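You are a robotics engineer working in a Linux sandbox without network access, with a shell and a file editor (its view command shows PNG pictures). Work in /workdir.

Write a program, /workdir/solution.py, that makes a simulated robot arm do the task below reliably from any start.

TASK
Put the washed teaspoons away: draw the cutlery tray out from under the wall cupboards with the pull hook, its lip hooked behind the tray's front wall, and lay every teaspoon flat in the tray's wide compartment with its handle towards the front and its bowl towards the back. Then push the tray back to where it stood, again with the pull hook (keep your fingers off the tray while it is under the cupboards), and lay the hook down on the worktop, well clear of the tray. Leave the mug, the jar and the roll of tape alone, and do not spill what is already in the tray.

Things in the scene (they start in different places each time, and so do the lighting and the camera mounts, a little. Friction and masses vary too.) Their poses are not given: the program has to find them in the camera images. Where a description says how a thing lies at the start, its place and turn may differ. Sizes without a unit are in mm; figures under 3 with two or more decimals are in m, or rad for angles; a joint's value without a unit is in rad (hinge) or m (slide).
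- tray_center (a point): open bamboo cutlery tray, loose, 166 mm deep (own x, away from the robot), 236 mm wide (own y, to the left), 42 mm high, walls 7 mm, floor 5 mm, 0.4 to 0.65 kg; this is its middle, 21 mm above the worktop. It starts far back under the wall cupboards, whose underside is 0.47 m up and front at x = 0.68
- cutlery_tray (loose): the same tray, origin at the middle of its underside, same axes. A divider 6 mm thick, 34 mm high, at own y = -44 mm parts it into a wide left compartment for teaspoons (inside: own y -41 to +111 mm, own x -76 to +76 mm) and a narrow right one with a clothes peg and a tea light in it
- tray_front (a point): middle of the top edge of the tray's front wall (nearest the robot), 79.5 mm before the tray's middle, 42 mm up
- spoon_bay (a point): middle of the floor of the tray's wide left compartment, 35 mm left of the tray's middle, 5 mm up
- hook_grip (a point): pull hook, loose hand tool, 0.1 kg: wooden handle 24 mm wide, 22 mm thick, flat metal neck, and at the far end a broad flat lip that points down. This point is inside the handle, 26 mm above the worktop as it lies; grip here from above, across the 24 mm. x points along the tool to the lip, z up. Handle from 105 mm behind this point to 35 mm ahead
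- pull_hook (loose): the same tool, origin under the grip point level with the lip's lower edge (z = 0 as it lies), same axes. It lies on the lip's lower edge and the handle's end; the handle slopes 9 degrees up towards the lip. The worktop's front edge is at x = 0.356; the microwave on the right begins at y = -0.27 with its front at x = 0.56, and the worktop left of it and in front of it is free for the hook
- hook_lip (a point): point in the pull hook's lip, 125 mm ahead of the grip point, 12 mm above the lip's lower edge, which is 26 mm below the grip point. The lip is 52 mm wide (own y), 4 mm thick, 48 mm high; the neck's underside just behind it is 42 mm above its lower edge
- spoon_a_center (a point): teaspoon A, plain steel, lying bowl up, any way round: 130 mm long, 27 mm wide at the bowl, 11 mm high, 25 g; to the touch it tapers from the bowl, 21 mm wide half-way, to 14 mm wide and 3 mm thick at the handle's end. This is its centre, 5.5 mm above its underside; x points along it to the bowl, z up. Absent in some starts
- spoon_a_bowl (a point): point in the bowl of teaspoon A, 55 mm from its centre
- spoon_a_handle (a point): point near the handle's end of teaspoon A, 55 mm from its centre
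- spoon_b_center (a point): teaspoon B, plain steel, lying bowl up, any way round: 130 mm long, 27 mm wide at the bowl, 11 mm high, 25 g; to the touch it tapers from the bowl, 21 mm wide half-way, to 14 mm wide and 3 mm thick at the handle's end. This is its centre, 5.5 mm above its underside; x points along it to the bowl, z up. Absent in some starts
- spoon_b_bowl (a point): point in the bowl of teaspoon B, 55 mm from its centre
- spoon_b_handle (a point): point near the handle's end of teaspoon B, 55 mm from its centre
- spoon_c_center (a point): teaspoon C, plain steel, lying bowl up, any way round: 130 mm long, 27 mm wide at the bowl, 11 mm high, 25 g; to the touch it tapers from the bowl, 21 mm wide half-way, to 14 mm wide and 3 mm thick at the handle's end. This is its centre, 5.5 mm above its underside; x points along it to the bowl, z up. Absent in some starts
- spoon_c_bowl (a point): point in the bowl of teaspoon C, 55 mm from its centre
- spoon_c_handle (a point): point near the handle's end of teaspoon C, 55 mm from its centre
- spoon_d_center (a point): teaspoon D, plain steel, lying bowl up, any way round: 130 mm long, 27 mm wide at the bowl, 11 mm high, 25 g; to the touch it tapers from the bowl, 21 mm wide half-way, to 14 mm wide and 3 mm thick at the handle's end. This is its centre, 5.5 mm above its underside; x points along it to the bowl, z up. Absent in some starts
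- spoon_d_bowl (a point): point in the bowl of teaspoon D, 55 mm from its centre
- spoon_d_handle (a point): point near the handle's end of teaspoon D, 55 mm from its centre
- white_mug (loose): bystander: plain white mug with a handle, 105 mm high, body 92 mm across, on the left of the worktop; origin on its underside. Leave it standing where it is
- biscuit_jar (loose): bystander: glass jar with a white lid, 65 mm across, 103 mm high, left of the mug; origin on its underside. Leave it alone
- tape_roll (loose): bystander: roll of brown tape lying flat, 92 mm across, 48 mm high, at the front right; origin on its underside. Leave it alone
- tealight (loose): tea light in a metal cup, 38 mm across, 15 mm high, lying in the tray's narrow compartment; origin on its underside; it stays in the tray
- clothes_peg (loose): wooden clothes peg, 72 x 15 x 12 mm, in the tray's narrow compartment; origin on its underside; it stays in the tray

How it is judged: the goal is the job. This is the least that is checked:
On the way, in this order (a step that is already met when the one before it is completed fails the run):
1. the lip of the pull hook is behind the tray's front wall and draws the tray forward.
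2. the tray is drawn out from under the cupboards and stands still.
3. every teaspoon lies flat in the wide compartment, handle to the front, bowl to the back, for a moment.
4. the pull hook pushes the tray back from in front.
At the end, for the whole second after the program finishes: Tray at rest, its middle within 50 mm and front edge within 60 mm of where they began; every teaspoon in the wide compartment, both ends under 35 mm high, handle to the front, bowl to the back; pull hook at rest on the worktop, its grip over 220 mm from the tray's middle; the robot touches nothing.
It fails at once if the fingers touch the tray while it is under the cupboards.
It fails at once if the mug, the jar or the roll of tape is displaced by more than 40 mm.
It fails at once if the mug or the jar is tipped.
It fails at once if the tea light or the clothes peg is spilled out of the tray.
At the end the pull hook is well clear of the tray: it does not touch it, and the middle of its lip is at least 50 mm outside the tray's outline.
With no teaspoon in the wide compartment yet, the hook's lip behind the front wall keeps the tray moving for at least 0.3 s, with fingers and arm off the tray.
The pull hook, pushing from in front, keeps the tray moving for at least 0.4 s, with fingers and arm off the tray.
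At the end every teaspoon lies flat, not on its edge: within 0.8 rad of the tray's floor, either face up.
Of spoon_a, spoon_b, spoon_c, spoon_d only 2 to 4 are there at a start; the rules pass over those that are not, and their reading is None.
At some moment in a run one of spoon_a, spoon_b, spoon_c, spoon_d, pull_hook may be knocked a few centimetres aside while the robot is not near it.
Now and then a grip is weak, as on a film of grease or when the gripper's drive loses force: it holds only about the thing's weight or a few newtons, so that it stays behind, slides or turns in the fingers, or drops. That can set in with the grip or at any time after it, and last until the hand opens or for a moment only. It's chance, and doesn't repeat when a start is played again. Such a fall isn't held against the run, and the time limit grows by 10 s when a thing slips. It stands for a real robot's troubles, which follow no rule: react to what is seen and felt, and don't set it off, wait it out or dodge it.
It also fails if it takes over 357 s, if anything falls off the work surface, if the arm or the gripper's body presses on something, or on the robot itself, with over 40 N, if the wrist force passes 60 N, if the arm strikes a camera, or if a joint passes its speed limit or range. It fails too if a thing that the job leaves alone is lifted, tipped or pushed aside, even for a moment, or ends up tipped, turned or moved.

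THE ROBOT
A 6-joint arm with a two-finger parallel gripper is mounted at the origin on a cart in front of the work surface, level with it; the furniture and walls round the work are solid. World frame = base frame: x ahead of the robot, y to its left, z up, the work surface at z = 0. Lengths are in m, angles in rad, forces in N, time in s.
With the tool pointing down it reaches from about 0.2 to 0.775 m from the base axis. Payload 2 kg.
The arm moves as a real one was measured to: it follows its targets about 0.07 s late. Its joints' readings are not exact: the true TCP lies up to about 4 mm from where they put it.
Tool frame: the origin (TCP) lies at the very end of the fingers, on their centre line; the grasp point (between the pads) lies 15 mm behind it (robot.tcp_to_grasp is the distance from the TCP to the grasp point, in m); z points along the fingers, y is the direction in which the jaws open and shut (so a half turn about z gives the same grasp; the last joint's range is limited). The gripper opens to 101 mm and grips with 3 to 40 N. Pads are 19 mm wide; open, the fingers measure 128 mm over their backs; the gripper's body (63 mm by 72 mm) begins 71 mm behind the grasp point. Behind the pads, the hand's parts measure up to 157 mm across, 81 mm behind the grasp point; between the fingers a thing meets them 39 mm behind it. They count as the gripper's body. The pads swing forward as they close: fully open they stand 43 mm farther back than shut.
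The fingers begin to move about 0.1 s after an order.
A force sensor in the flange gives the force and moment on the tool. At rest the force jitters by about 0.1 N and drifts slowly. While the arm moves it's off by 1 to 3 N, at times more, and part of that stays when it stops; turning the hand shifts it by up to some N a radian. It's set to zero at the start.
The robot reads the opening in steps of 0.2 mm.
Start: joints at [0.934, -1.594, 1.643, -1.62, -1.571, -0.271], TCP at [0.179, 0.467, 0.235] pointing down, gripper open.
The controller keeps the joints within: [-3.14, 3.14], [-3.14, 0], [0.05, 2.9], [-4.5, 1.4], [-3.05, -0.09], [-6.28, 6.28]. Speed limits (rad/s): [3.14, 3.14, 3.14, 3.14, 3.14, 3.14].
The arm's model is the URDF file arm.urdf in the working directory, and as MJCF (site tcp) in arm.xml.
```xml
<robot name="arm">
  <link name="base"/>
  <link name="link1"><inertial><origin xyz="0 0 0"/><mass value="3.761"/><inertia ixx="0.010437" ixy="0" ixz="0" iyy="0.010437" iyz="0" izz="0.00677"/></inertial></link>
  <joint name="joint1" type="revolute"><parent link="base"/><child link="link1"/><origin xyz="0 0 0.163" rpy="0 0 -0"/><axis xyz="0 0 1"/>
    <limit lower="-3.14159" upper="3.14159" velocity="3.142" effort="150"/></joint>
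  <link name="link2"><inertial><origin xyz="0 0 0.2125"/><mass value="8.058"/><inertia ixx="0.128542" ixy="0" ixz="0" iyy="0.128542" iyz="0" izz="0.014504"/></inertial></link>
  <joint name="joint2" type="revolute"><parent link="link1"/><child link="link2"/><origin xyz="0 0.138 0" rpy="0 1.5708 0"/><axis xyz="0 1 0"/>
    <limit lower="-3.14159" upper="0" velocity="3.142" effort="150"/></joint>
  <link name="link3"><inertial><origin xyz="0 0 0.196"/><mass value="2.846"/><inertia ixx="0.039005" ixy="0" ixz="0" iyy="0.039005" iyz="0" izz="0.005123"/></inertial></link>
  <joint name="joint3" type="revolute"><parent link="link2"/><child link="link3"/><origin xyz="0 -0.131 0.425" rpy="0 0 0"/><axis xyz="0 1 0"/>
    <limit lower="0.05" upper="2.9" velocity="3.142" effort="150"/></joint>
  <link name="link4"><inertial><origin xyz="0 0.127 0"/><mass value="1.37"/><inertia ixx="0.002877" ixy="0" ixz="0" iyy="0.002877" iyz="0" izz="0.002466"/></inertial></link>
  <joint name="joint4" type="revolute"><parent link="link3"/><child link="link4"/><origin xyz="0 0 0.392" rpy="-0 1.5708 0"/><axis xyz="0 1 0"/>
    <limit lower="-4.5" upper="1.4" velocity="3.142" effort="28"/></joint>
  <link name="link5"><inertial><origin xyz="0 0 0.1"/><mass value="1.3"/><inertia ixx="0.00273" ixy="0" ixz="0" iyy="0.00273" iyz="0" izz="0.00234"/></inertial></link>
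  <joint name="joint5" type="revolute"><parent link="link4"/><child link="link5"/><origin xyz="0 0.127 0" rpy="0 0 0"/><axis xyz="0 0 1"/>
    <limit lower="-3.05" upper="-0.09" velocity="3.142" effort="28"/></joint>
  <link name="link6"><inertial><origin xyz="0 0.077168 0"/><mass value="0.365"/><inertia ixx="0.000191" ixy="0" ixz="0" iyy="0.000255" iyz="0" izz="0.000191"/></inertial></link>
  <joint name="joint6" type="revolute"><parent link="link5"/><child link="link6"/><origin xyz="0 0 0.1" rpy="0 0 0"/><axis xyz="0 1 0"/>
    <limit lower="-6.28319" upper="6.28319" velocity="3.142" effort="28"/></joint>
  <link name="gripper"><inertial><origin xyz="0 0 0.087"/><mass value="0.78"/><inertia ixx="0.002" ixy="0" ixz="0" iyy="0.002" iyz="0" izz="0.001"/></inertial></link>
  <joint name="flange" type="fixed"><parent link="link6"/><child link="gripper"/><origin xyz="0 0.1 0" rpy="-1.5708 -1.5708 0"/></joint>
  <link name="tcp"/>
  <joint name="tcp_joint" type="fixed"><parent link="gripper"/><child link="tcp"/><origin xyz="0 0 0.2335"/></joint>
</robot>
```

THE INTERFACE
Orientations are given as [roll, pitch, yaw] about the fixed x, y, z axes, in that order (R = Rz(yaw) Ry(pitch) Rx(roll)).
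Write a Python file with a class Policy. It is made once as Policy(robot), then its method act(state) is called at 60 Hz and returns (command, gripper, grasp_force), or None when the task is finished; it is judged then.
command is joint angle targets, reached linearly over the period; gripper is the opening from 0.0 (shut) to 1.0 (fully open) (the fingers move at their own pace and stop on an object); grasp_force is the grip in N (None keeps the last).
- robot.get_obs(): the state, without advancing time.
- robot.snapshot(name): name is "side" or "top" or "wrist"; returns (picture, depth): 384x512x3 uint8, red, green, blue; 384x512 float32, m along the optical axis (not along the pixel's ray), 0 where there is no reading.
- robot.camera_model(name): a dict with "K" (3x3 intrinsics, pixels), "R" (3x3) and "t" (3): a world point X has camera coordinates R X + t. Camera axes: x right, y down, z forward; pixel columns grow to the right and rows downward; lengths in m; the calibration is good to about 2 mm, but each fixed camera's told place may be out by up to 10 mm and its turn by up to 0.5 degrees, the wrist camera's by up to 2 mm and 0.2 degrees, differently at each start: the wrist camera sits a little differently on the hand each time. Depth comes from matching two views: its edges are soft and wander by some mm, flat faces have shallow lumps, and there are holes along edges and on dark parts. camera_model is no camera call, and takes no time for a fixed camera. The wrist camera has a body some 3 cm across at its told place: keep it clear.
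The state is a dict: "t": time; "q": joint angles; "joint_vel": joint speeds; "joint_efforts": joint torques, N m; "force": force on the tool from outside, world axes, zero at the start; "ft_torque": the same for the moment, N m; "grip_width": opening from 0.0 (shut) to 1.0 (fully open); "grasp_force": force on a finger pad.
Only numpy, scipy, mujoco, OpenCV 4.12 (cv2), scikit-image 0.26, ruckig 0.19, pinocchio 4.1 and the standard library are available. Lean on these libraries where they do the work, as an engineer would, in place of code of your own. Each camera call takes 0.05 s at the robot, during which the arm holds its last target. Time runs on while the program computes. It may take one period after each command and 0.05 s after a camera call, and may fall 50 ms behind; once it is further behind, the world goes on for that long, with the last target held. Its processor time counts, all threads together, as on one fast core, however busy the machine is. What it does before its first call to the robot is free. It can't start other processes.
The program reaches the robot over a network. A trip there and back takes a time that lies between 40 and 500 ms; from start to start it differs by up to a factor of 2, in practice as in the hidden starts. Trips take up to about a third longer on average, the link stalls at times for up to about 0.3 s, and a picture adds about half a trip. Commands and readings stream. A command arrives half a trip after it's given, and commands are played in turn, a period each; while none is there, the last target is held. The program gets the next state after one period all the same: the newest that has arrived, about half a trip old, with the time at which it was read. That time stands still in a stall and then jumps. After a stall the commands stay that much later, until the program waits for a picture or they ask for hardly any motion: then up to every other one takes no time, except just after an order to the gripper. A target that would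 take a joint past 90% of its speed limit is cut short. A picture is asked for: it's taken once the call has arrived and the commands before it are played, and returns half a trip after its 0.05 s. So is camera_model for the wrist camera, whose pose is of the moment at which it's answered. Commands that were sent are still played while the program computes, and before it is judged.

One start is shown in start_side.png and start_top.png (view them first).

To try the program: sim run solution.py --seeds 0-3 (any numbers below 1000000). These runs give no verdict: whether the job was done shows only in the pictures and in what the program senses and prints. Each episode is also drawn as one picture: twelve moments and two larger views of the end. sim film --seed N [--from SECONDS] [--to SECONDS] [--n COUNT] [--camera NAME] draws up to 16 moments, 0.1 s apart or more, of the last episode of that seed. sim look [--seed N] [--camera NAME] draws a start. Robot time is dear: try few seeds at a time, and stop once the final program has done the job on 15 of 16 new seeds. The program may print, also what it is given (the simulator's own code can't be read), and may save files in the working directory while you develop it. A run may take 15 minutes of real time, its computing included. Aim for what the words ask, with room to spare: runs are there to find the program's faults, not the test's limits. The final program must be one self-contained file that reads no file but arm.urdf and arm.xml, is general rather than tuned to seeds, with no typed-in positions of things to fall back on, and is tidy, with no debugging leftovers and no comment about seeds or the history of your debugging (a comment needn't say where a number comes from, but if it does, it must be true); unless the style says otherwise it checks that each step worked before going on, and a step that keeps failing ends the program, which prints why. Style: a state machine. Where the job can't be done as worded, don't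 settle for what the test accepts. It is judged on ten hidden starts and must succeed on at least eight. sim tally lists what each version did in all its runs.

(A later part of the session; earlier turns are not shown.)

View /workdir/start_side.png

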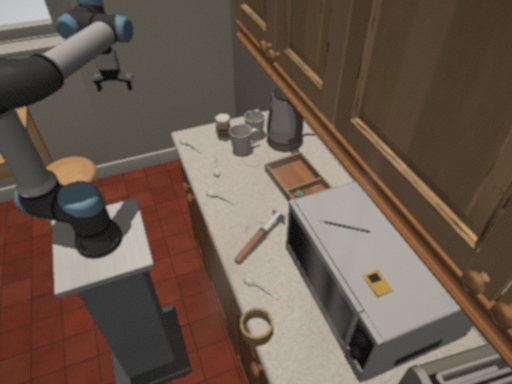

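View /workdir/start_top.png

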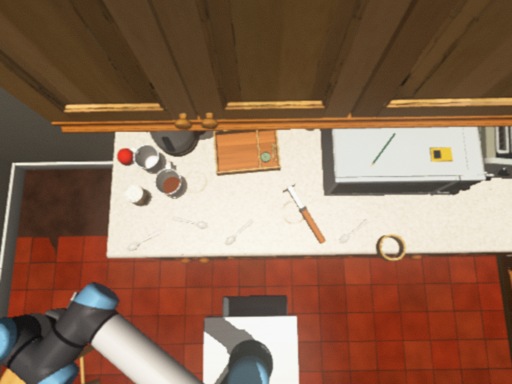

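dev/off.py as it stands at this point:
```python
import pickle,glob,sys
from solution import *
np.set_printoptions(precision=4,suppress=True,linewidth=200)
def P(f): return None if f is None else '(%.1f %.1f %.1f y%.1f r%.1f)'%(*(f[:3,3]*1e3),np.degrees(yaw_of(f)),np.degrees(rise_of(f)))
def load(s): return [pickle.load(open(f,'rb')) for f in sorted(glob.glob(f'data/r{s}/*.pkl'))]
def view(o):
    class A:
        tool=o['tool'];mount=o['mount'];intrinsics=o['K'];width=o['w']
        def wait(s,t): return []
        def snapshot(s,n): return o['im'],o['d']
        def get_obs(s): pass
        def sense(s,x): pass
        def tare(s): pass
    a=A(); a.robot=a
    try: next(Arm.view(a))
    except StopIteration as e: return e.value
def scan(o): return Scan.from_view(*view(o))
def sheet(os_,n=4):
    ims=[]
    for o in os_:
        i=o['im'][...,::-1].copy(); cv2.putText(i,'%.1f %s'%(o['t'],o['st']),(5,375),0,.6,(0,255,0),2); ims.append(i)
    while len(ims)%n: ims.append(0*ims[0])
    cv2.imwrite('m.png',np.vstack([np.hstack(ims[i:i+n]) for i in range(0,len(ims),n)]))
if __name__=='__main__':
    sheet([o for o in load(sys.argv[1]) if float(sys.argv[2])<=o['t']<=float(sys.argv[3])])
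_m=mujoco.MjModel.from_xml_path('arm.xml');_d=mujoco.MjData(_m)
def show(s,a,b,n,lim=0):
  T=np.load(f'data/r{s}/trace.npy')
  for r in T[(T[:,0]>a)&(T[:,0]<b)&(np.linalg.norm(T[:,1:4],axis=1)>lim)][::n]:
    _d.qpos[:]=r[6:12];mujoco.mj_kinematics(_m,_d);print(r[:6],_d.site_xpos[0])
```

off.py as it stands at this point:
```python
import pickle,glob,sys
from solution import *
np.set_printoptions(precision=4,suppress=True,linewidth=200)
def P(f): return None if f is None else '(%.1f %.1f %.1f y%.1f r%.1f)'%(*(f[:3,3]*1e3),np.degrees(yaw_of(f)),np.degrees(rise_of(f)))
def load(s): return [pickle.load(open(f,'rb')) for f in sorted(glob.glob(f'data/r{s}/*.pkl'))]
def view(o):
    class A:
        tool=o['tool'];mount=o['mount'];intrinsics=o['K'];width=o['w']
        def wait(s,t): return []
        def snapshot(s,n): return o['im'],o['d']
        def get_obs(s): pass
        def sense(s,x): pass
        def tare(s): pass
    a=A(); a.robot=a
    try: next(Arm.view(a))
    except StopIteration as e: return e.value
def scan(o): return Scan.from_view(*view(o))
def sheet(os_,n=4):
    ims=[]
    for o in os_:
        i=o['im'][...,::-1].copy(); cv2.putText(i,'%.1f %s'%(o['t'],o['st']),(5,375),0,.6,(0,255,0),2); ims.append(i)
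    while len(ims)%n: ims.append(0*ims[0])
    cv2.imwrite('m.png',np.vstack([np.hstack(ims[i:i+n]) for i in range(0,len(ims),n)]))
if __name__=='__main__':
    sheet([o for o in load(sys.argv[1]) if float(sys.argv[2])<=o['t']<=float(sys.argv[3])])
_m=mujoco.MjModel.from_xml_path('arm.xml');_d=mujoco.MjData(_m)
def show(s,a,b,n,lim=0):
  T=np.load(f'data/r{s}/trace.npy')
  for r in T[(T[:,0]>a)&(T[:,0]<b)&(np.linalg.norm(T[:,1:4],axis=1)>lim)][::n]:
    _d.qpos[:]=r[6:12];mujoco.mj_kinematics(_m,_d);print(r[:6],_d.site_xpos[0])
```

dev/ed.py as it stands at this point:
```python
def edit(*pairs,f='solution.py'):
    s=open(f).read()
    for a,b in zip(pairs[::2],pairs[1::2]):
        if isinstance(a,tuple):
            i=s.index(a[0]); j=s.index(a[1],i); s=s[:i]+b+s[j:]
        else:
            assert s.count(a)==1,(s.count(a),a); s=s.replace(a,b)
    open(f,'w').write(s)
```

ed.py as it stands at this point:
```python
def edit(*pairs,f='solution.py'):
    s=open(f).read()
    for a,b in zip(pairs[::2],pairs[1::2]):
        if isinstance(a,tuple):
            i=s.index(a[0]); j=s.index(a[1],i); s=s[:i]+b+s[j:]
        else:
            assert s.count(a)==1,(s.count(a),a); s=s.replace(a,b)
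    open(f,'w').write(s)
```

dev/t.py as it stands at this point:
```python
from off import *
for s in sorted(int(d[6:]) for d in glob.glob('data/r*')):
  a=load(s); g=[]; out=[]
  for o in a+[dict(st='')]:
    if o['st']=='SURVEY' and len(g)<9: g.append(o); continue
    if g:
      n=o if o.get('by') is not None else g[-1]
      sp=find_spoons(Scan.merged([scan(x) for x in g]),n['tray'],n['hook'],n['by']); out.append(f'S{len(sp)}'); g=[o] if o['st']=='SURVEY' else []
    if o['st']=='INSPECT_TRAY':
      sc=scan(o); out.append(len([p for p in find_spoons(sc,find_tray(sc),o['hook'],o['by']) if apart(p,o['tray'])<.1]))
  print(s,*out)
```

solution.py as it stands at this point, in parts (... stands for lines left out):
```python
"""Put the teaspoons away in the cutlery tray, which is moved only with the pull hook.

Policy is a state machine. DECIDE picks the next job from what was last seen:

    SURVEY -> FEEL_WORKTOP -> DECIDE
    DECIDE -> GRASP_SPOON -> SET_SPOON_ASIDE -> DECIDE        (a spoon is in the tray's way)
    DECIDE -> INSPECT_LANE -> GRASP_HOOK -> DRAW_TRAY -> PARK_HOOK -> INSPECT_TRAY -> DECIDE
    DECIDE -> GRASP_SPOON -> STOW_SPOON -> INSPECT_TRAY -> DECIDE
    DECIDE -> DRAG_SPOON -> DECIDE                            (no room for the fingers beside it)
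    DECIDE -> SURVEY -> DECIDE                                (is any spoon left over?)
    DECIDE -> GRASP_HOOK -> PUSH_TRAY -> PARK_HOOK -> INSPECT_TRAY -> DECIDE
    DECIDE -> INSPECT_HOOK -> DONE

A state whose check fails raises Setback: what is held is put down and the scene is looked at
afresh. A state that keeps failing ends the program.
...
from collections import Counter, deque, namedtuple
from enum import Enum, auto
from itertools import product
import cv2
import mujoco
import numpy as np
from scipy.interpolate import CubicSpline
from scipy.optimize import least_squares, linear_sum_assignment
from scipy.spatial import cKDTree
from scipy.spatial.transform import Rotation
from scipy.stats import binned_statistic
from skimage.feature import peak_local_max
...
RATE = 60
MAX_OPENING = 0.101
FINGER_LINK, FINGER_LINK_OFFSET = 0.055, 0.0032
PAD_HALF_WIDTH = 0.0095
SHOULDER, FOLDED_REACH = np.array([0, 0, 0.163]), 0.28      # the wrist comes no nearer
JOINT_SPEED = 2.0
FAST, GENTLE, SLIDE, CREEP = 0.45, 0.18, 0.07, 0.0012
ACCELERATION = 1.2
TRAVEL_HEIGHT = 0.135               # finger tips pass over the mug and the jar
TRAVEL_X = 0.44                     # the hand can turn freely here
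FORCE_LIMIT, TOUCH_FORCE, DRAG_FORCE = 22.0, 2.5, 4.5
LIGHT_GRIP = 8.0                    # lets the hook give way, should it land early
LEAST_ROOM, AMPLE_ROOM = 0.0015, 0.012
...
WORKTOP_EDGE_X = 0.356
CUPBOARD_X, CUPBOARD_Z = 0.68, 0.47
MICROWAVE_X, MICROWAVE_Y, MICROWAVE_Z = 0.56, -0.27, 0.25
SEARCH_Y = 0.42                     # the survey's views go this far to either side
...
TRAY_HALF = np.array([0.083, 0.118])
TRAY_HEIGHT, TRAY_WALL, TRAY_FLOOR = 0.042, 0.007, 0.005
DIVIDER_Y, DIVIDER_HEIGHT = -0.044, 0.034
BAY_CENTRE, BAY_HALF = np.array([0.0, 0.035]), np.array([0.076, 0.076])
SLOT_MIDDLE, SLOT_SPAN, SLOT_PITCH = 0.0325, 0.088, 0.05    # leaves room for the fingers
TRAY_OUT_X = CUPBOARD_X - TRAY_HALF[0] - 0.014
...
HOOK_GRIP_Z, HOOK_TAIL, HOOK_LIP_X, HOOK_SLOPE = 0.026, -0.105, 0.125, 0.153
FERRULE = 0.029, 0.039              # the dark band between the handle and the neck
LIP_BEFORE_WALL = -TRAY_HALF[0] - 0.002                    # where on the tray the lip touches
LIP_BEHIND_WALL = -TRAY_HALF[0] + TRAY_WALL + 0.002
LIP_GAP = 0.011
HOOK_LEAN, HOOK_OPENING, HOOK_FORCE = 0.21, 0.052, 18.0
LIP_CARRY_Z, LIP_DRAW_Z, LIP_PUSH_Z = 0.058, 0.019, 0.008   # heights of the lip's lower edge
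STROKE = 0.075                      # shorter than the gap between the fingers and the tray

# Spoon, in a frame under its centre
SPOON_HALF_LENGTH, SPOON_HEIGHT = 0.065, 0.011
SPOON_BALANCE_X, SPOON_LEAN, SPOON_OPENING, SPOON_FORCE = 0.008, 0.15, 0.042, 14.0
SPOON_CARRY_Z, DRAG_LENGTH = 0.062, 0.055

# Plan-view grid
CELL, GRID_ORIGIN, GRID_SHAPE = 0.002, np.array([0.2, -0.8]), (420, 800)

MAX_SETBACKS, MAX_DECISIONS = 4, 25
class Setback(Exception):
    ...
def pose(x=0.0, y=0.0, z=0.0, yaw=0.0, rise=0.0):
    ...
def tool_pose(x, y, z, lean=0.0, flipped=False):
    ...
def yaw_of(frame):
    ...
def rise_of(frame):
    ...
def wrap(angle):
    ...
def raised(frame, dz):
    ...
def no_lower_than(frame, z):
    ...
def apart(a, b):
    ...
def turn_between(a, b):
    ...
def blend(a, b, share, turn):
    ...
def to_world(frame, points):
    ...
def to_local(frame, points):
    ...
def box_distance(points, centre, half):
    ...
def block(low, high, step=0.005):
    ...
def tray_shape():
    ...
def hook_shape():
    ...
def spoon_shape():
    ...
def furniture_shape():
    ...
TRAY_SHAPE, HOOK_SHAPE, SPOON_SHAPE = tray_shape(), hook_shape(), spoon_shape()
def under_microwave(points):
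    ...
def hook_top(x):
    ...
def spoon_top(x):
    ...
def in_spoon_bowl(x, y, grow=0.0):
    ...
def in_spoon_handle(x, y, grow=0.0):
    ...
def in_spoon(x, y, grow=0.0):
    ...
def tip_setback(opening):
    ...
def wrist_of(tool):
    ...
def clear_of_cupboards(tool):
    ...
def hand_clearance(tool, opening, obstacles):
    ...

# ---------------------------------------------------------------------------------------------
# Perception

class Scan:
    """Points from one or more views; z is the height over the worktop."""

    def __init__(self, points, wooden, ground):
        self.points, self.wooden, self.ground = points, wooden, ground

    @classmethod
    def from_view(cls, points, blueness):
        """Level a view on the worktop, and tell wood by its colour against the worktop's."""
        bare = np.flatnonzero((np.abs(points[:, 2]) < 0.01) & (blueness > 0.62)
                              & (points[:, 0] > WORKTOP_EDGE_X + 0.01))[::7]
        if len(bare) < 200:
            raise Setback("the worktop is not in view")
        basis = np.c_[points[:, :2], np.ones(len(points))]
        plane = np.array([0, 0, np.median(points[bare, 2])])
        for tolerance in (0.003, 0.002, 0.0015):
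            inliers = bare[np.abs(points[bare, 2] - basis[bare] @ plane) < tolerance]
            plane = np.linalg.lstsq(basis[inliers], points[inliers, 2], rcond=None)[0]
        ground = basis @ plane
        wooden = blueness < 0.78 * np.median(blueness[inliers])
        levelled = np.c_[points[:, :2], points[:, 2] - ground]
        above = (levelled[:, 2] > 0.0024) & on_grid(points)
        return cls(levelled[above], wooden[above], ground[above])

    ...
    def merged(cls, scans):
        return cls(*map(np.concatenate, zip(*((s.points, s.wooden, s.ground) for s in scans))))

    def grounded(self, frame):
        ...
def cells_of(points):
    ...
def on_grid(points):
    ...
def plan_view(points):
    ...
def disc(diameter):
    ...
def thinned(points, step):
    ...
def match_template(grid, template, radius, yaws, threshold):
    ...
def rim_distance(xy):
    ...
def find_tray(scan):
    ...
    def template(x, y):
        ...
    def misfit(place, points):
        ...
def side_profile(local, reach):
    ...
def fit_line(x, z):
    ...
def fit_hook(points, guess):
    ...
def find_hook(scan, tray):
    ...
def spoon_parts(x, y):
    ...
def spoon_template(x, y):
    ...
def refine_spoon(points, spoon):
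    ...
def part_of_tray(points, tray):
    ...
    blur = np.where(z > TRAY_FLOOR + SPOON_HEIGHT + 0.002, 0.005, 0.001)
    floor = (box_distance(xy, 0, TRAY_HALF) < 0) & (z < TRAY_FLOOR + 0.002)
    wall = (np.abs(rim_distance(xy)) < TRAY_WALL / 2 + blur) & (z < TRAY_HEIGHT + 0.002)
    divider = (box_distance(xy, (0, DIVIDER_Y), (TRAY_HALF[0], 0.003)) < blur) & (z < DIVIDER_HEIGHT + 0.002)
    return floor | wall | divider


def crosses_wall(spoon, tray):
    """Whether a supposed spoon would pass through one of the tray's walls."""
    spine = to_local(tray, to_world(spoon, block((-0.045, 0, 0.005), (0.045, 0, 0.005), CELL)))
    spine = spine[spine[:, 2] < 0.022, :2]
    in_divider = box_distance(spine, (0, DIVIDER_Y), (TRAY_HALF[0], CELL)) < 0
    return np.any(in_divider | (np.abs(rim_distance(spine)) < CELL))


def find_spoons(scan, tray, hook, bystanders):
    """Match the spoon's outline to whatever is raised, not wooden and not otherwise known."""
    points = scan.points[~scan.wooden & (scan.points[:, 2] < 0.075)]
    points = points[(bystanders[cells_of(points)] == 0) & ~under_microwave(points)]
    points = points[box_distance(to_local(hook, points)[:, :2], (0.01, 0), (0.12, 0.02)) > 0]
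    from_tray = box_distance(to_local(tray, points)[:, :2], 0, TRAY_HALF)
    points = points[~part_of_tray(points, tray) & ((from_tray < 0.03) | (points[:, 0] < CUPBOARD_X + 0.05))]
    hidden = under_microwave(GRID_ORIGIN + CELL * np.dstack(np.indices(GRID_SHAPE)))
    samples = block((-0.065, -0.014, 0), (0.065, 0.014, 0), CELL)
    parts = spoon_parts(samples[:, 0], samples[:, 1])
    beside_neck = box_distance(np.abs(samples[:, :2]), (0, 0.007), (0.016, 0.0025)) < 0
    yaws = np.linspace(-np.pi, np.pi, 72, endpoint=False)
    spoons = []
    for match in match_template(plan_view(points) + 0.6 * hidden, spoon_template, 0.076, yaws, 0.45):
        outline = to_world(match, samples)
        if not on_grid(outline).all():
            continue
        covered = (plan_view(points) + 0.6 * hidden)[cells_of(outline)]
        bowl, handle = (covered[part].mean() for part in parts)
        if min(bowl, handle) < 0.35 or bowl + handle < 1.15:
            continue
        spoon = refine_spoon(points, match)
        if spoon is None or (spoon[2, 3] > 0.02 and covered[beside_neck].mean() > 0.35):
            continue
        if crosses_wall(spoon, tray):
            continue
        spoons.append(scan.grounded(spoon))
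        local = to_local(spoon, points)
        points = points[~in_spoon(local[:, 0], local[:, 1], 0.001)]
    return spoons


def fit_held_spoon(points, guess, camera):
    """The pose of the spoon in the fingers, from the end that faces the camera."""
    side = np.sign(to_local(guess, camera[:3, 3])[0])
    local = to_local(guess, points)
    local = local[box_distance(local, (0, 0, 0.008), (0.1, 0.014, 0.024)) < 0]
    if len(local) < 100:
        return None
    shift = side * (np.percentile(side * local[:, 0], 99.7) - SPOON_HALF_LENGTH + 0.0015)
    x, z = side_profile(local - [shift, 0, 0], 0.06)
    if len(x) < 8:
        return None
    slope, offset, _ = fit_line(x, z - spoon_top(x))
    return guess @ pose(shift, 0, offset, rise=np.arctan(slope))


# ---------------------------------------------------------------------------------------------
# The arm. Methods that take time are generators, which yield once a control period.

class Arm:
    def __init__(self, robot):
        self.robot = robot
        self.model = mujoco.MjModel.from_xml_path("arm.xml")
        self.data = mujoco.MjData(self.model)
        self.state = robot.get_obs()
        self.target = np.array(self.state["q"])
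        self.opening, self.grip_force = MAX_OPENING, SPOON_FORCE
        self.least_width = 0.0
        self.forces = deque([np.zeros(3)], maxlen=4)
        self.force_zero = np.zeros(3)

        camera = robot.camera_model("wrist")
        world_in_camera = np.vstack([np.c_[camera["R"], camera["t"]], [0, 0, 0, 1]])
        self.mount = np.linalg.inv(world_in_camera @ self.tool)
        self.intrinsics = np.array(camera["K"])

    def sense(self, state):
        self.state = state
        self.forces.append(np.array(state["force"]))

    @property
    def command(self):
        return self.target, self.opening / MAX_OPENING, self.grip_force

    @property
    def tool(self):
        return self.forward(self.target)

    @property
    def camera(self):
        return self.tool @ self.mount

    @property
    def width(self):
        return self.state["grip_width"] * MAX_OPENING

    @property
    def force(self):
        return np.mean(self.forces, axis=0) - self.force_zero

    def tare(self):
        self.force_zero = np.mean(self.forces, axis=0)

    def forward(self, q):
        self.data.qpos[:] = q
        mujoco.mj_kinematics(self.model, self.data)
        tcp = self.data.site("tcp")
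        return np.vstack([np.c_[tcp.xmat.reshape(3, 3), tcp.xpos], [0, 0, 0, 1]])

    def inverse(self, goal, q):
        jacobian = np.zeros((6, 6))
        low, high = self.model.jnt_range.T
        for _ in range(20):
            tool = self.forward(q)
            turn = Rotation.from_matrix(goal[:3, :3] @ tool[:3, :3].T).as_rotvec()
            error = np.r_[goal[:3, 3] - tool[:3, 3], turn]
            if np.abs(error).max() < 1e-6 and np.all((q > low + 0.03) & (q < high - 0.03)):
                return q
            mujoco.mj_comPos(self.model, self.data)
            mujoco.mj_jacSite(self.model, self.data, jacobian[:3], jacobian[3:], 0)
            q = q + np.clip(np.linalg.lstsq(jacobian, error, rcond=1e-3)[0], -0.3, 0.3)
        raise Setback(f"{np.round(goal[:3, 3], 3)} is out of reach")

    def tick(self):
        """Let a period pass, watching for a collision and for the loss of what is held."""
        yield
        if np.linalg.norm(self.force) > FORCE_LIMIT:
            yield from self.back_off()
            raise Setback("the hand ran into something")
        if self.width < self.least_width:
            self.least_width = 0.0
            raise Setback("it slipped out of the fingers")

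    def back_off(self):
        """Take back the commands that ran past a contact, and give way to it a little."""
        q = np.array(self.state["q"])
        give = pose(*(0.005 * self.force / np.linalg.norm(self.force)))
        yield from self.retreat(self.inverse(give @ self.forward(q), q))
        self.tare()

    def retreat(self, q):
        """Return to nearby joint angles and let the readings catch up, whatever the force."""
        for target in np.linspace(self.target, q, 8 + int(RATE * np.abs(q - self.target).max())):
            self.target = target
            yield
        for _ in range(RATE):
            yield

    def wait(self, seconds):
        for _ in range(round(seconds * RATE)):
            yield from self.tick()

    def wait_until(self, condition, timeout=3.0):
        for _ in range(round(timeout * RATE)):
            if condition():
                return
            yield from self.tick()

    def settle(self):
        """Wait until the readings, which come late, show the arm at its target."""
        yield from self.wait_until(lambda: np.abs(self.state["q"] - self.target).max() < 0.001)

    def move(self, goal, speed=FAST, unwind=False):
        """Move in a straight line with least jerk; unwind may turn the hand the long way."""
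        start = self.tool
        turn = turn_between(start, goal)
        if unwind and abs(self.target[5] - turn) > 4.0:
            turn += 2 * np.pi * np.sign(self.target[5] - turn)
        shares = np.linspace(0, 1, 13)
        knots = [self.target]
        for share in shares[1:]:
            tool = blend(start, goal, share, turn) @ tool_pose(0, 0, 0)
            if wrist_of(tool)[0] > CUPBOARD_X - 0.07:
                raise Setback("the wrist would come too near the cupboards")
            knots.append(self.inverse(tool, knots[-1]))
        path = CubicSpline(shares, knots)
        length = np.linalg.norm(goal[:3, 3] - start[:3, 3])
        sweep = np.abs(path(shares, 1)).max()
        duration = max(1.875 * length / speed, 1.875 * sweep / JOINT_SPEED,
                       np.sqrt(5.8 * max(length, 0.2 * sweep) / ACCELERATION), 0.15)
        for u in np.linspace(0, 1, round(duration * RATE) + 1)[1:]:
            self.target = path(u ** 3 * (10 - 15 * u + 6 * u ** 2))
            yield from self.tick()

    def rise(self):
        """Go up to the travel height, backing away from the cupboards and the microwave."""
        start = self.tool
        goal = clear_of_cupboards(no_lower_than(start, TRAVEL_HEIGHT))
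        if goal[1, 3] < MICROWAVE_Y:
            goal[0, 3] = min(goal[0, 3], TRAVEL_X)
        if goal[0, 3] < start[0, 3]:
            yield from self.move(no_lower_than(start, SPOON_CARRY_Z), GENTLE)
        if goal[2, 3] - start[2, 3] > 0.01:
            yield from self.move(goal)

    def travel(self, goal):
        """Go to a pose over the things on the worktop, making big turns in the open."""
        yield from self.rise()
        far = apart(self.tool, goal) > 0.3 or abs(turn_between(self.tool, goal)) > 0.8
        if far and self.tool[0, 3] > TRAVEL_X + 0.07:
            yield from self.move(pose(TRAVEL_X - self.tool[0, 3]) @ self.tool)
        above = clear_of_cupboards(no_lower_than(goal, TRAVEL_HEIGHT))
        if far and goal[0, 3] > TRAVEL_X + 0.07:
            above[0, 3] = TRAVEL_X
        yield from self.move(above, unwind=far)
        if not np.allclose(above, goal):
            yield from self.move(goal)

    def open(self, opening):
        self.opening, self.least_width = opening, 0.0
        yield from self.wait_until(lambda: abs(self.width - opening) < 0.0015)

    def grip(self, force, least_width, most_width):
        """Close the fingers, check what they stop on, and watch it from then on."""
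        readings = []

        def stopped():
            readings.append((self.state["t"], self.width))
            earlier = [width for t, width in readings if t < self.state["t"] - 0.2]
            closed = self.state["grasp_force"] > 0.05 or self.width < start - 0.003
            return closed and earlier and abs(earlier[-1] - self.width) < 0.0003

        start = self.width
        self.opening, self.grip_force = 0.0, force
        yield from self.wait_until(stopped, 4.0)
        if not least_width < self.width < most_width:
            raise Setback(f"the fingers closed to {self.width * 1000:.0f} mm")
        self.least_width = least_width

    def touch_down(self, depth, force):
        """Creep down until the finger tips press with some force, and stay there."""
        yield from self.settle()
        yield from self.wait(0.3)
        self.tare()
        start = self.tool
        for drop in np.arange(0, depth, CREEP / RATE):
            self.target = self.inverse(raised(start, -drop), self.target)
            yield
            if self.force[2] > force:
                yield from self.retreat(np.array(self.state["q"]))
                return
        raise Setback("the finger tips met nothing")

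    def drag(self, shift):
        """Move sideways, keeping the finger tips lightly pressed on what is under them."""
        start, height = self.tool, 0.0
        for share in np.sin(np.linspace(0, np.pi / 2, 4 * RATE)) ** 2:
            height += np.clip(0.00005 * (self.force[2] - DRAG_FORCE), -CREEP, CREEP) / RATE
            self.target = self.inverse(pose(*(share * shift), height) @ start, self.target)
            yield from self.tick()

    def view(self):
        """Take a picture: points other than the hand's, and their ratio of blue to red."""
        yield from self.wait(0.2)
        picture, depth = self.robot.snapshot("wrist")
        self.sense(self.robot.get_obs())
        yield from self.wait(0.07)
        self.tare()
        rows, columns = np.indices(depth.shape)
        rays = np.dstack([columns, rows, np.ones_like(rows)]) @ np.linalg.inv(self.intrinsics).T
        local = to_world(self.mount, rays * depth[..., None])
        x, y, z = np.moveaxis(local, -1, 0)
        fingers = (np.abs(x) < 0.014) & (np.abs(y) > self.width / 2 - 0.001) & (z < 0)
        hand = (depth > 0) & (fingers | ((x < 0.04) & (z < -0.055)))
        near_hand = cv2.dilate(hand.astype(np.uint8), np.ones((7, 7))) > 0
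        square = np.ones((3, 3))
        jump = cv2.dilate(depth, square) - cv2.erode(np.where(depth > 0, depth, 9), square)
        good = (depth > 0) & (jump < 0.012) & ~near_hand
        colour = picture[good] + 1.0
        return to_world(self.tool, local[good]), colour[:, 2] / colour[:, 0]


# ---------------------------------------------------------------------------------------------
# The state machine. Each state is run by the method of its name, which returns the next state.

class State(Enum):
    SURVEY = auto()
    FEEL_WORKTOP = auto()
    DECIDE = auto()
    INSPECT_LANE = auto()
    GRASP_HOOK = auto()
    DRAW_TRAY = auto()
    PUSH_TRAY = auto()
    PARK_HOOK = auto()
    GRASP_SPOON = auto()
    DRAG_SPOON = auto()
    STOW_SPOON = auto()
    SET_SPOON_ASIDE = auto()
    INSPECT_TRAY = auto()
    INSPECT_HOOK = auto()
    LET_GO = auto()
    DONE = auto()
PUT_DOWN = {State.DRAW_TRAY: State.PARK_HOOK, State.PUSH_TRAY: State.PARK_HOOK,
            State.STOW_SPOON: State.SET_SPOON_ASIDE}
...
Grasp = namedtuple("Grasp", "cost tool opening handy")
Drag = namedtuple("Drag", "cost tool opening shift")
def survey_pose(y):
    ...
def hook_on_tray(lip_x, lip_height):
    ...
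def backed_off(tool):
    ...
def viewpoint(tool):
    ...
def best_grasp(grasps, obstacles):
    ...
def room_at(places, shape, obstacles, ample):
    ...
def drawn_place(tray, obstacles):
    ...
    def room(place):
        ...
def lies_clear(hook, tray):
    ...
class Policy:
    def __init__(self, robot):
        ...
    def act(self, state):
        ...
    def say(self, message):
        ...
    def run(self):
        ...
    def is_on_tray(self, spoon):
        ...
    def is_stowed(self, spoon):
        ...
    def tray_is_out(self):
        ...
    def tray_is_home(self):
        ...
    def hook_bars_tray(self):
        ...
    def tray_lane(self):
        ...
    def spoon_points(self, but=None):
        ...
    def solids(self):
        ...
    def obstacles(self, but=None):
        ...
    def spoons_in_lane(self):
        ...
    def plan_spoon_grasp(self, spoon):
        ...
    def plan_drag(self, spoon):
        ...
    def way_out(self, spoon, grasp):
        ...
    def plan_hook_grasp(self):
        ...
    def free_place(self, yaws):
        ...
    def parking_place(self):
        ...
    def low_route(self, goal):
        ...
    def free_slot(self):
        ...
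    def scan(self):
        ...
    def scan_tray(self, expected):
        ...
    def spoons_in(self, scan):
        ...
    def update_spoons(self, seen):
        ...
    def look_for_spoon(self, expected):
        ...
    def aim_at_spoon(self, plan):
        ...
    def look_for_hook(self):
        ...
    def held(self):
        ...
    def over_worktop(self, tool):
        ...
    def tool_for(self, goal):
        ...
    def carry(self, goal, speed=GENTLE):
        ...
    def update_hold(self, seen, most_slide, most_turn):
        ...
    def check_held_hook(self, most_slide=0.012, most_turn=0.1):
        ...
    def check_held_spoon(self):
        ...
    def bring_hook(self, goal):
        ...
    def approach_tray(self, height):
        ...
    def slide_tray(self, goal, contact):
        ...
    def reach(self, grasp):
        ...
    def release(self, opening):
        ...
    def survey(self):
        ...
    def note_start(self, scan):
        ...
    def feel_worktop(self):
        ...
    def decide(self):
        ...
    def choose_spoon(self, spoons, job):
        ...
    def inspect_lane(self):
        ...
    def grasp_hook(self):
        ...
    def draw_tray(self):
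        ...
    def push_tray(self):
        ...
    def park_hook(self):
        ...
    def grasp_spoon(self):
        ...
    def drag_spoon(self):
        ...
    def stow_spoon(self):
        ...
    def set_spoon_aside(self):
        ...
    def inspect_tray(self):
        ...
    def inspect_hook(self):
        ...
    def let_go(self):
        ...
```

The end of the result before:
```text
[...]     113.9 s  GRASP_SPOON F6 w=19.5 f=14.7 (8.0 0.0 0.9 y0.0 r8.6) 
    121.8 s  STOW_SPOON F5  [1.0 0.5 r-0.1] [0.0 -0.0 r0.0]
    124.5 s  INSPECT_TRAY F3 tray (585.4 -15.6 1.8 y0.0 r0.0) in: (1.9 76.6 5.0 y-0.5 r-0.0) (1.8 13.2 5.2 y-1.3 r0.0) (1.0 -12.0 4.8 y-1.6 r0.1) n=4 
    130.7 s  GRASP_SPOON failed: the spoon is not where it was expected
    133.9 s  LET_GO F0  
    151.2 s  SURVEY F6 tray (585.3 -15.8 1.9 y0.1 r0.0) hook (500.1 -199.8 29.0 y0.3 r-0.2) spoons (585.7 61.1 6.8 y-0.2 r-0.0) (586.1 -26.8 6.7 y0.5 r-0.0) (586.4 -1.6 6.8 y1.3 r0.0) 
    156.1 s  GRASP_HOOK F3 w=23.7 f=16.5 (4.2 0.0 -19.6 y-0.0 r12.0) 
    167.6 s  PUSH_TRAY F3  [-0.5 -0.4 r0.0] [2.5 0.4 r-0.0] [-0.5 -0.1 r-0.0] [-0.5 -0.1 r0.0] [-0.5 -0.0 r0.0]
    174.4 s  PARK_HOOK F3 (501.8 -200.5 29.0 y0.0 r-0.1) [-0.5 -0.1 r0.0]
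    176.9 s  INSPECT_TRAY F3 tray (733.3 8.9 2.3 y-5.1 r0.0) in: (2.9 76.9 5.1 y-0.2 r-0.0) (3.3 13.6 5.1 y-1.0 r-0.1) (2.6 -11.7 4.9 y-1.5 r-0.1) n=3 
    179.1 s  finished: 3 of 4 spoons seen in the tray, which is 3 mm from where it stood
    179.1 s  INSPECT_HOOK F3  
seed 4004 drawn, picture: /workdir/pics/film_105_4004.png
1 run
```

```bash
cd /workdir && cat > dev/t.py <<'E'
import sys; sys.path.insert(0,'.')
from off import *
O=load(4000)
sel=[o for o in O if o['t']<8 or 62<o['t']<80]
rows=[]
for o in sel[:7]:
    p,b=view(o); s=scan(o)
    sp=pose(.4819,.2316,0,np.radians(-108))
    l=to_local(sp,s.points); m=in_spoon_handle(l[:,0],l[:,1])&(l[:,2]<.02)
    print(o['t'],o['st'],m.sum(),s.wooden[m].mean() if m.any() else None,(O[-1]['by'][cells_of(s.points[m])]>0).mean() if m.any() else None)
    d=o['d']; im=o['im'][...,::-1].copy(); im2=im.copy(); im2[d==0]=(255,0,255)
    g=np.dstack([plan_view(s.points[~s.wooden&(s.points[:,2]<.075)])*255,O[-1]['by']*120,plan_view(s.points[s.wooden])*255])[90:186,450:578]
    rows.append(np.hstack([im,im2,cv2.resize(g,(512,384),interpolation=0)[::-1,::-1]]))
cv2.imwrite('m.png',np.vstack([rows[i] for i in (1,3,4,5)]))
E
python dev/t.py
```

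View /workdir/m.png

```text
1.3833 SURVEY 698 0.0 0.0
2.925 SURVEY 775 0.0 0.0
4.45 SURVEY 258 0.0 0.0
6.0333 SURVEY 0 None None
7.55 SURVEY 0 None None
65.4583 GRASP_SPOON 2 0.0 0.0
68.9 GRASP_SPOON 3 0.0 0.0
```

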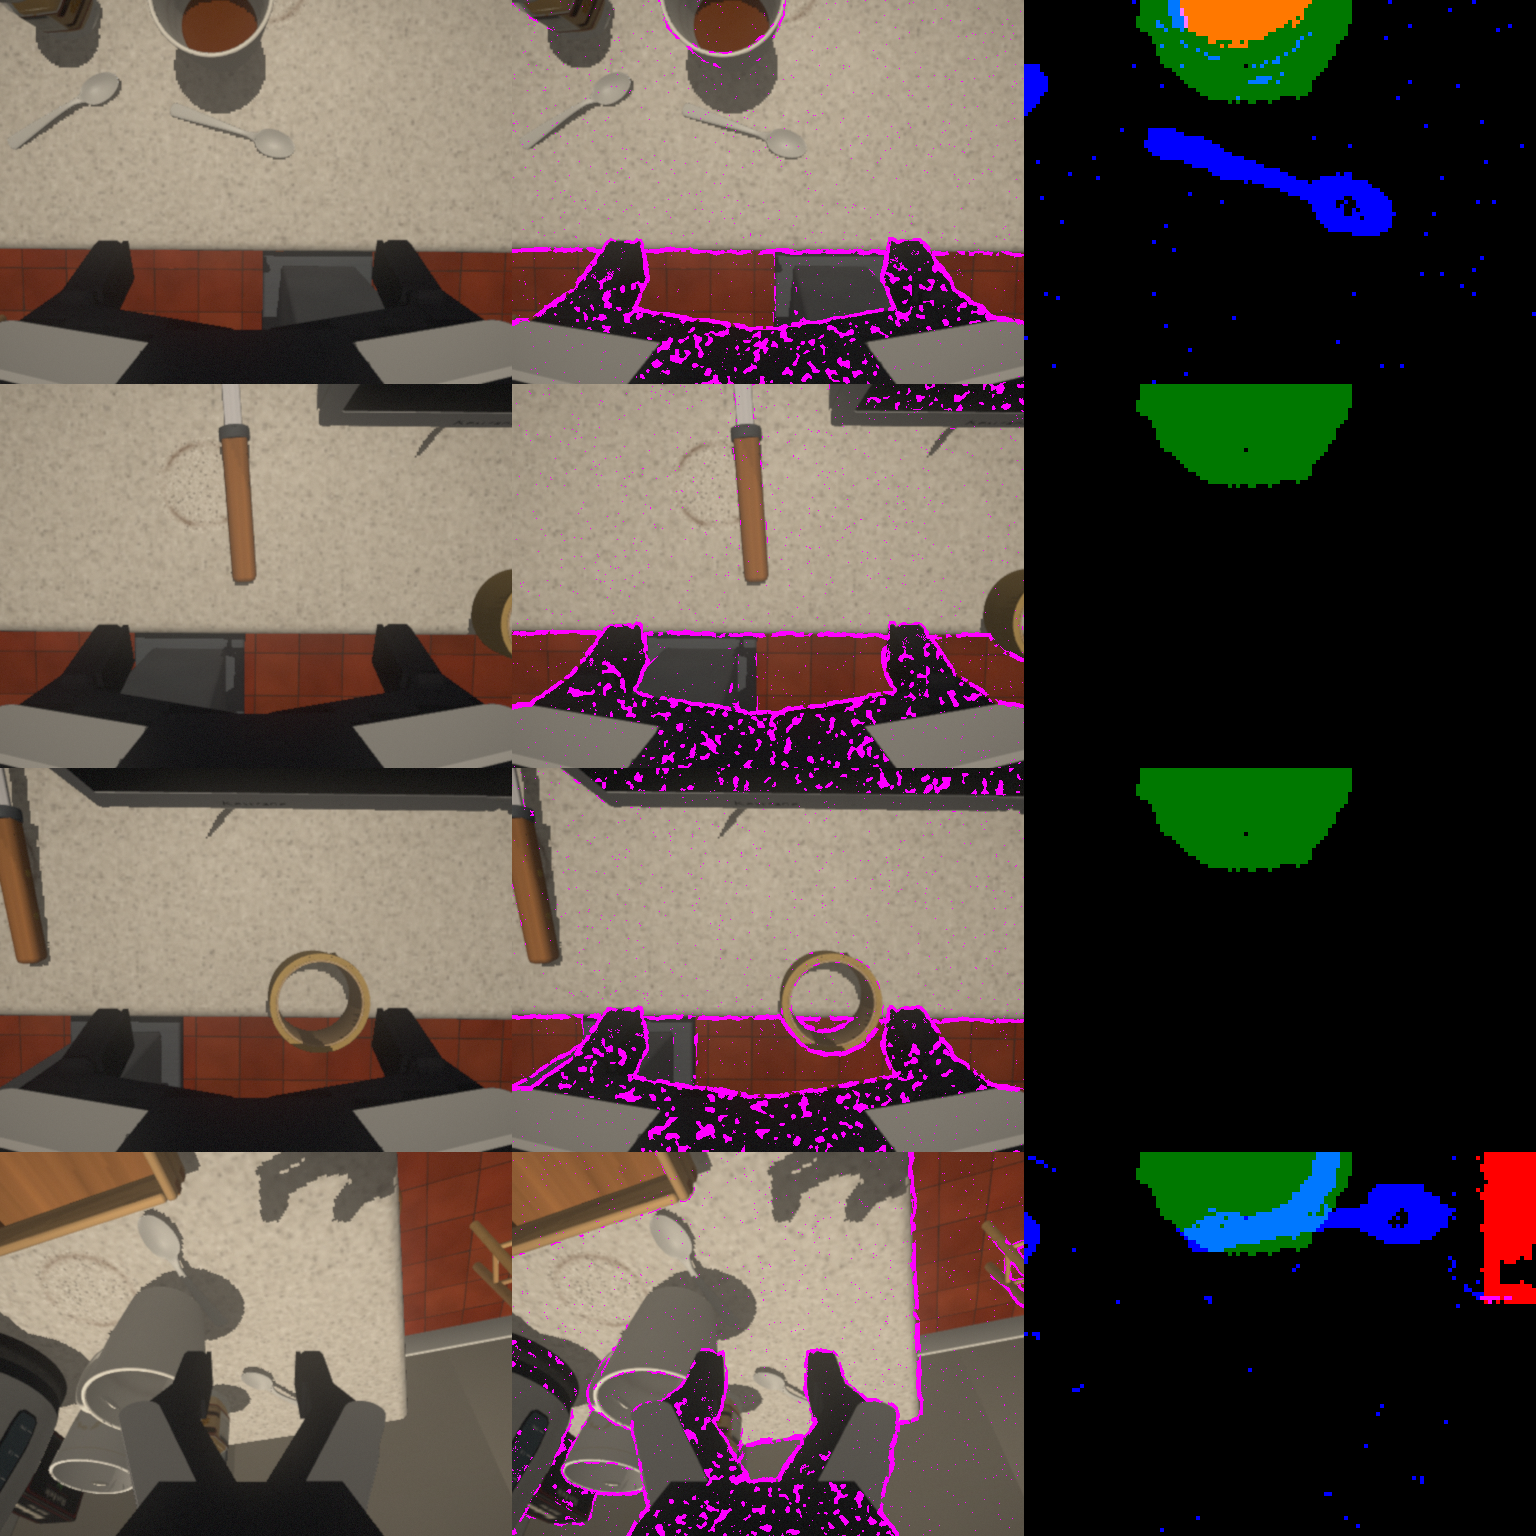

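```bash
cd /workdir && python - <<'E'
from ed import edit
edit('''    def __init__(self, points, wooden, ground):
        self.points, self.wooden, self.ground = points, wooden, ground
''','''    def __init__(self, points, wooden, ground, empty):
        self.points, self.wooden, self.ground = points, wooden, ground
        self.empty = empty              # plan view of where the worktop is seen to be bare
''',
'''        return cls(levelled[above], wooden[above], ground[above])
''','''        flat = (np.abs(levelled[:, 2]) < 0.0015) & on_grid(points)
        empty = plan_view(levelled[flat]) > cv2.dilate(plan_view(levelled[above]), disc(0.012))
        return cls(levelled[above], wooden[above], ground[above], empty)
''',
'''        return cls(*map(np.concatenate, zip(*((s.points, s.wooden, s.ground) for s in scans))))
''','''        """Join views. A flat thing is left out if a later view shows that it has gone."""
        parts, empty = [], np.zeros(GRID_SHAPE, bool)
        for scan in reversed(scans):
            kept = (scan.points[:, 2] > FLAT) | ~empty[cells_of(scan.points)]
            parts.append((scan.points[kept], scan.wooden[kept], scan.ground[kept]))
            empty |= scan.empty
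        return cls(*map(np.concatenate, zip(*parts)), empty)
''',
'''SPOON_BALANCE_X, SPOON_LEAN,''','''FLAT = SPOON_HEIGHT + 0.003         # no part of a spoon on the worktop is seen higher
SPOON_BALANCE_X, SPOON_LEAN,''',
'''def crosses_wall(''','''def part_of_bystanders(points, bystanders):
    """Which points belong to the things in a plan view, and do not just lie under an overhang."""
    within, z = bystanders[cells_of(points)] > 0, points[:, 2]
    feet = cv2.dilate(plan_view(points[within & (z > FLAT) & (z < FLAT + 0.008)]), disc(0.006))
    return within & ((z > FLAT) | (feet[cells_of(points)] > 0))


def crosses_wall(''',
'''    points = scan.points[~scan.wooden & (scan.points[:, 2] < 0.075)]
    points = points[(bystanders[cells_of(points)] == 0) & ~under_microwave(points)]
''','''    points = scan.points[~scan.wooden & ~part_of_bystanders(scan.points, bystanders)]
    points = points[(points[:, 2] < 0.075) & ~under_microwave(points)]
''')
E
cat > dev/t.py <<'E'
import sys; sys.path[:0]=['.','dev']
import importlib.util
from off import *
import v3
def cmp(tag,a,b):
    same=len(a)==len(b) and all(min(apart(x,y) for y in b)<.002 for x in a)
    if not same: print(tag,'\n  old',*map(P,a),'\n  new',*map(P,b))
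n=0
for seed in (4000,4004,14,3,3002,3003,3004):
    O=load(seed); grp=[]
    for i,o in enumerate(O[:-1]):
        nx=next(q for q in O[i+1:] if q['by'] is not None)
        try: s=scan(o)
        except Setback: continue
        if o['st']=='SURVEY':
            grp.append(s)
            if O[i+1]['st']!='SURVEY':
                a=(nx['tray'],nx['hook'],nx['by'])
                cmp((seed,o['t'],'merged'),v3.find_spoons(v3.Scan.merged(grp),*a),find_spoons(Scan.merged(grp),*a)); grp=[]; n+=1
        elif o['st'] in('GRASP_SPOON','INSPECT_TRAY','INSPECT_LANE','SET_SPOON_ASIDE','DRAG_SPOON'):
            a=(nx['tray'],nx['hook'],nx['by']); n+=1
            cmp((seed,o['t'],o['st']),v3.find_spoons(s,*a),find_spoons(s,*a))
print(n)
E
python dev/t.py
```

```text
(4000, 35.2667, 'INSPECT_LANE') 
  old 
  new (537.4 204.9 2.0 y-84.2 r0.0)
(4000, 60.775, 'INSPECT_TRAY') 
  old 
  new (536.8 207.1 2.5 y-84.5 r0.0)
(4000, 65.4583, 'GRASP_SPOON') 
  old 
  new (534.7 208.6 1.0 y-83.9 r0.0)
(4000, 68.9, 'GRASP_SPOON') 
  old (501.4 400.3 2.4 y-58.0 r0.0) 
  new (534.9 206.3 1.8 y-84.7 r0.0) (501.4 400.3 2.4 y-58.0 r0.0)
(4000, 89.4917, 'merged') 
  old (500.6 400.7 2.5 y-58.2 r0.0) 
  new (500.6 400.7 2.5 y-58.2 r0.0) (535.0 208.2 1.9 y-83.1 r0.0)
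(4000, 106.3333, 'INSPECT_TRAY') 
  old (583.4 18.3 6.9 y0.3 r-0.0) 
  new (583.4 18.3 6.9 y0.3 r-0.0) (536.8 205.1 2.5 y-84.0 r0.0)
(4000, 125.325, 'merged') 
  old (582.4 18.2 6.7 y1.1 r0.1) 
  new (582.4 18.2 6.7 y1.1 r0.1) (535.2 208.0 1.9 y-83.4 r0.0)
(4004, 18.1083, 'merged') 
  old (442.9 -342.6 2.6 y77.0 r0.0) (534.4 348.8 3.3 y-12.2 r0.0) (464.3 -12.7 2.2 y-46.0 r0.0) (592.0 340.4 3.4 y-15.5 r0.0) 
  new (442.9 -342.6 3.4 y77.0 r0.0) (464.3 -12.7 2.2 y-46.1 r0.0) (589.3 338.7 3.4 y-12.2 r0.0)
(3002, 39.5333, 'merged') 
  old (431.9 -377.8 0.8 y-168.3 r0.0) (467.0 221.1 1.9 y37.8 r0.0) (572.6 -51.4 31.3 y-168.2 r-12.9) 
  new (431.9 -377.8 0.8 y-168.3 r0.0) (467.2 221.2 1.9 y37.8 r0.0)
(3004, 104.8, 'GRASP_SPOON') 
  old (594.8 292.5 2.4 y107.0 r0.0) 
  new (593.6 296.9 2.5 y106.7 r0.0)
81
```

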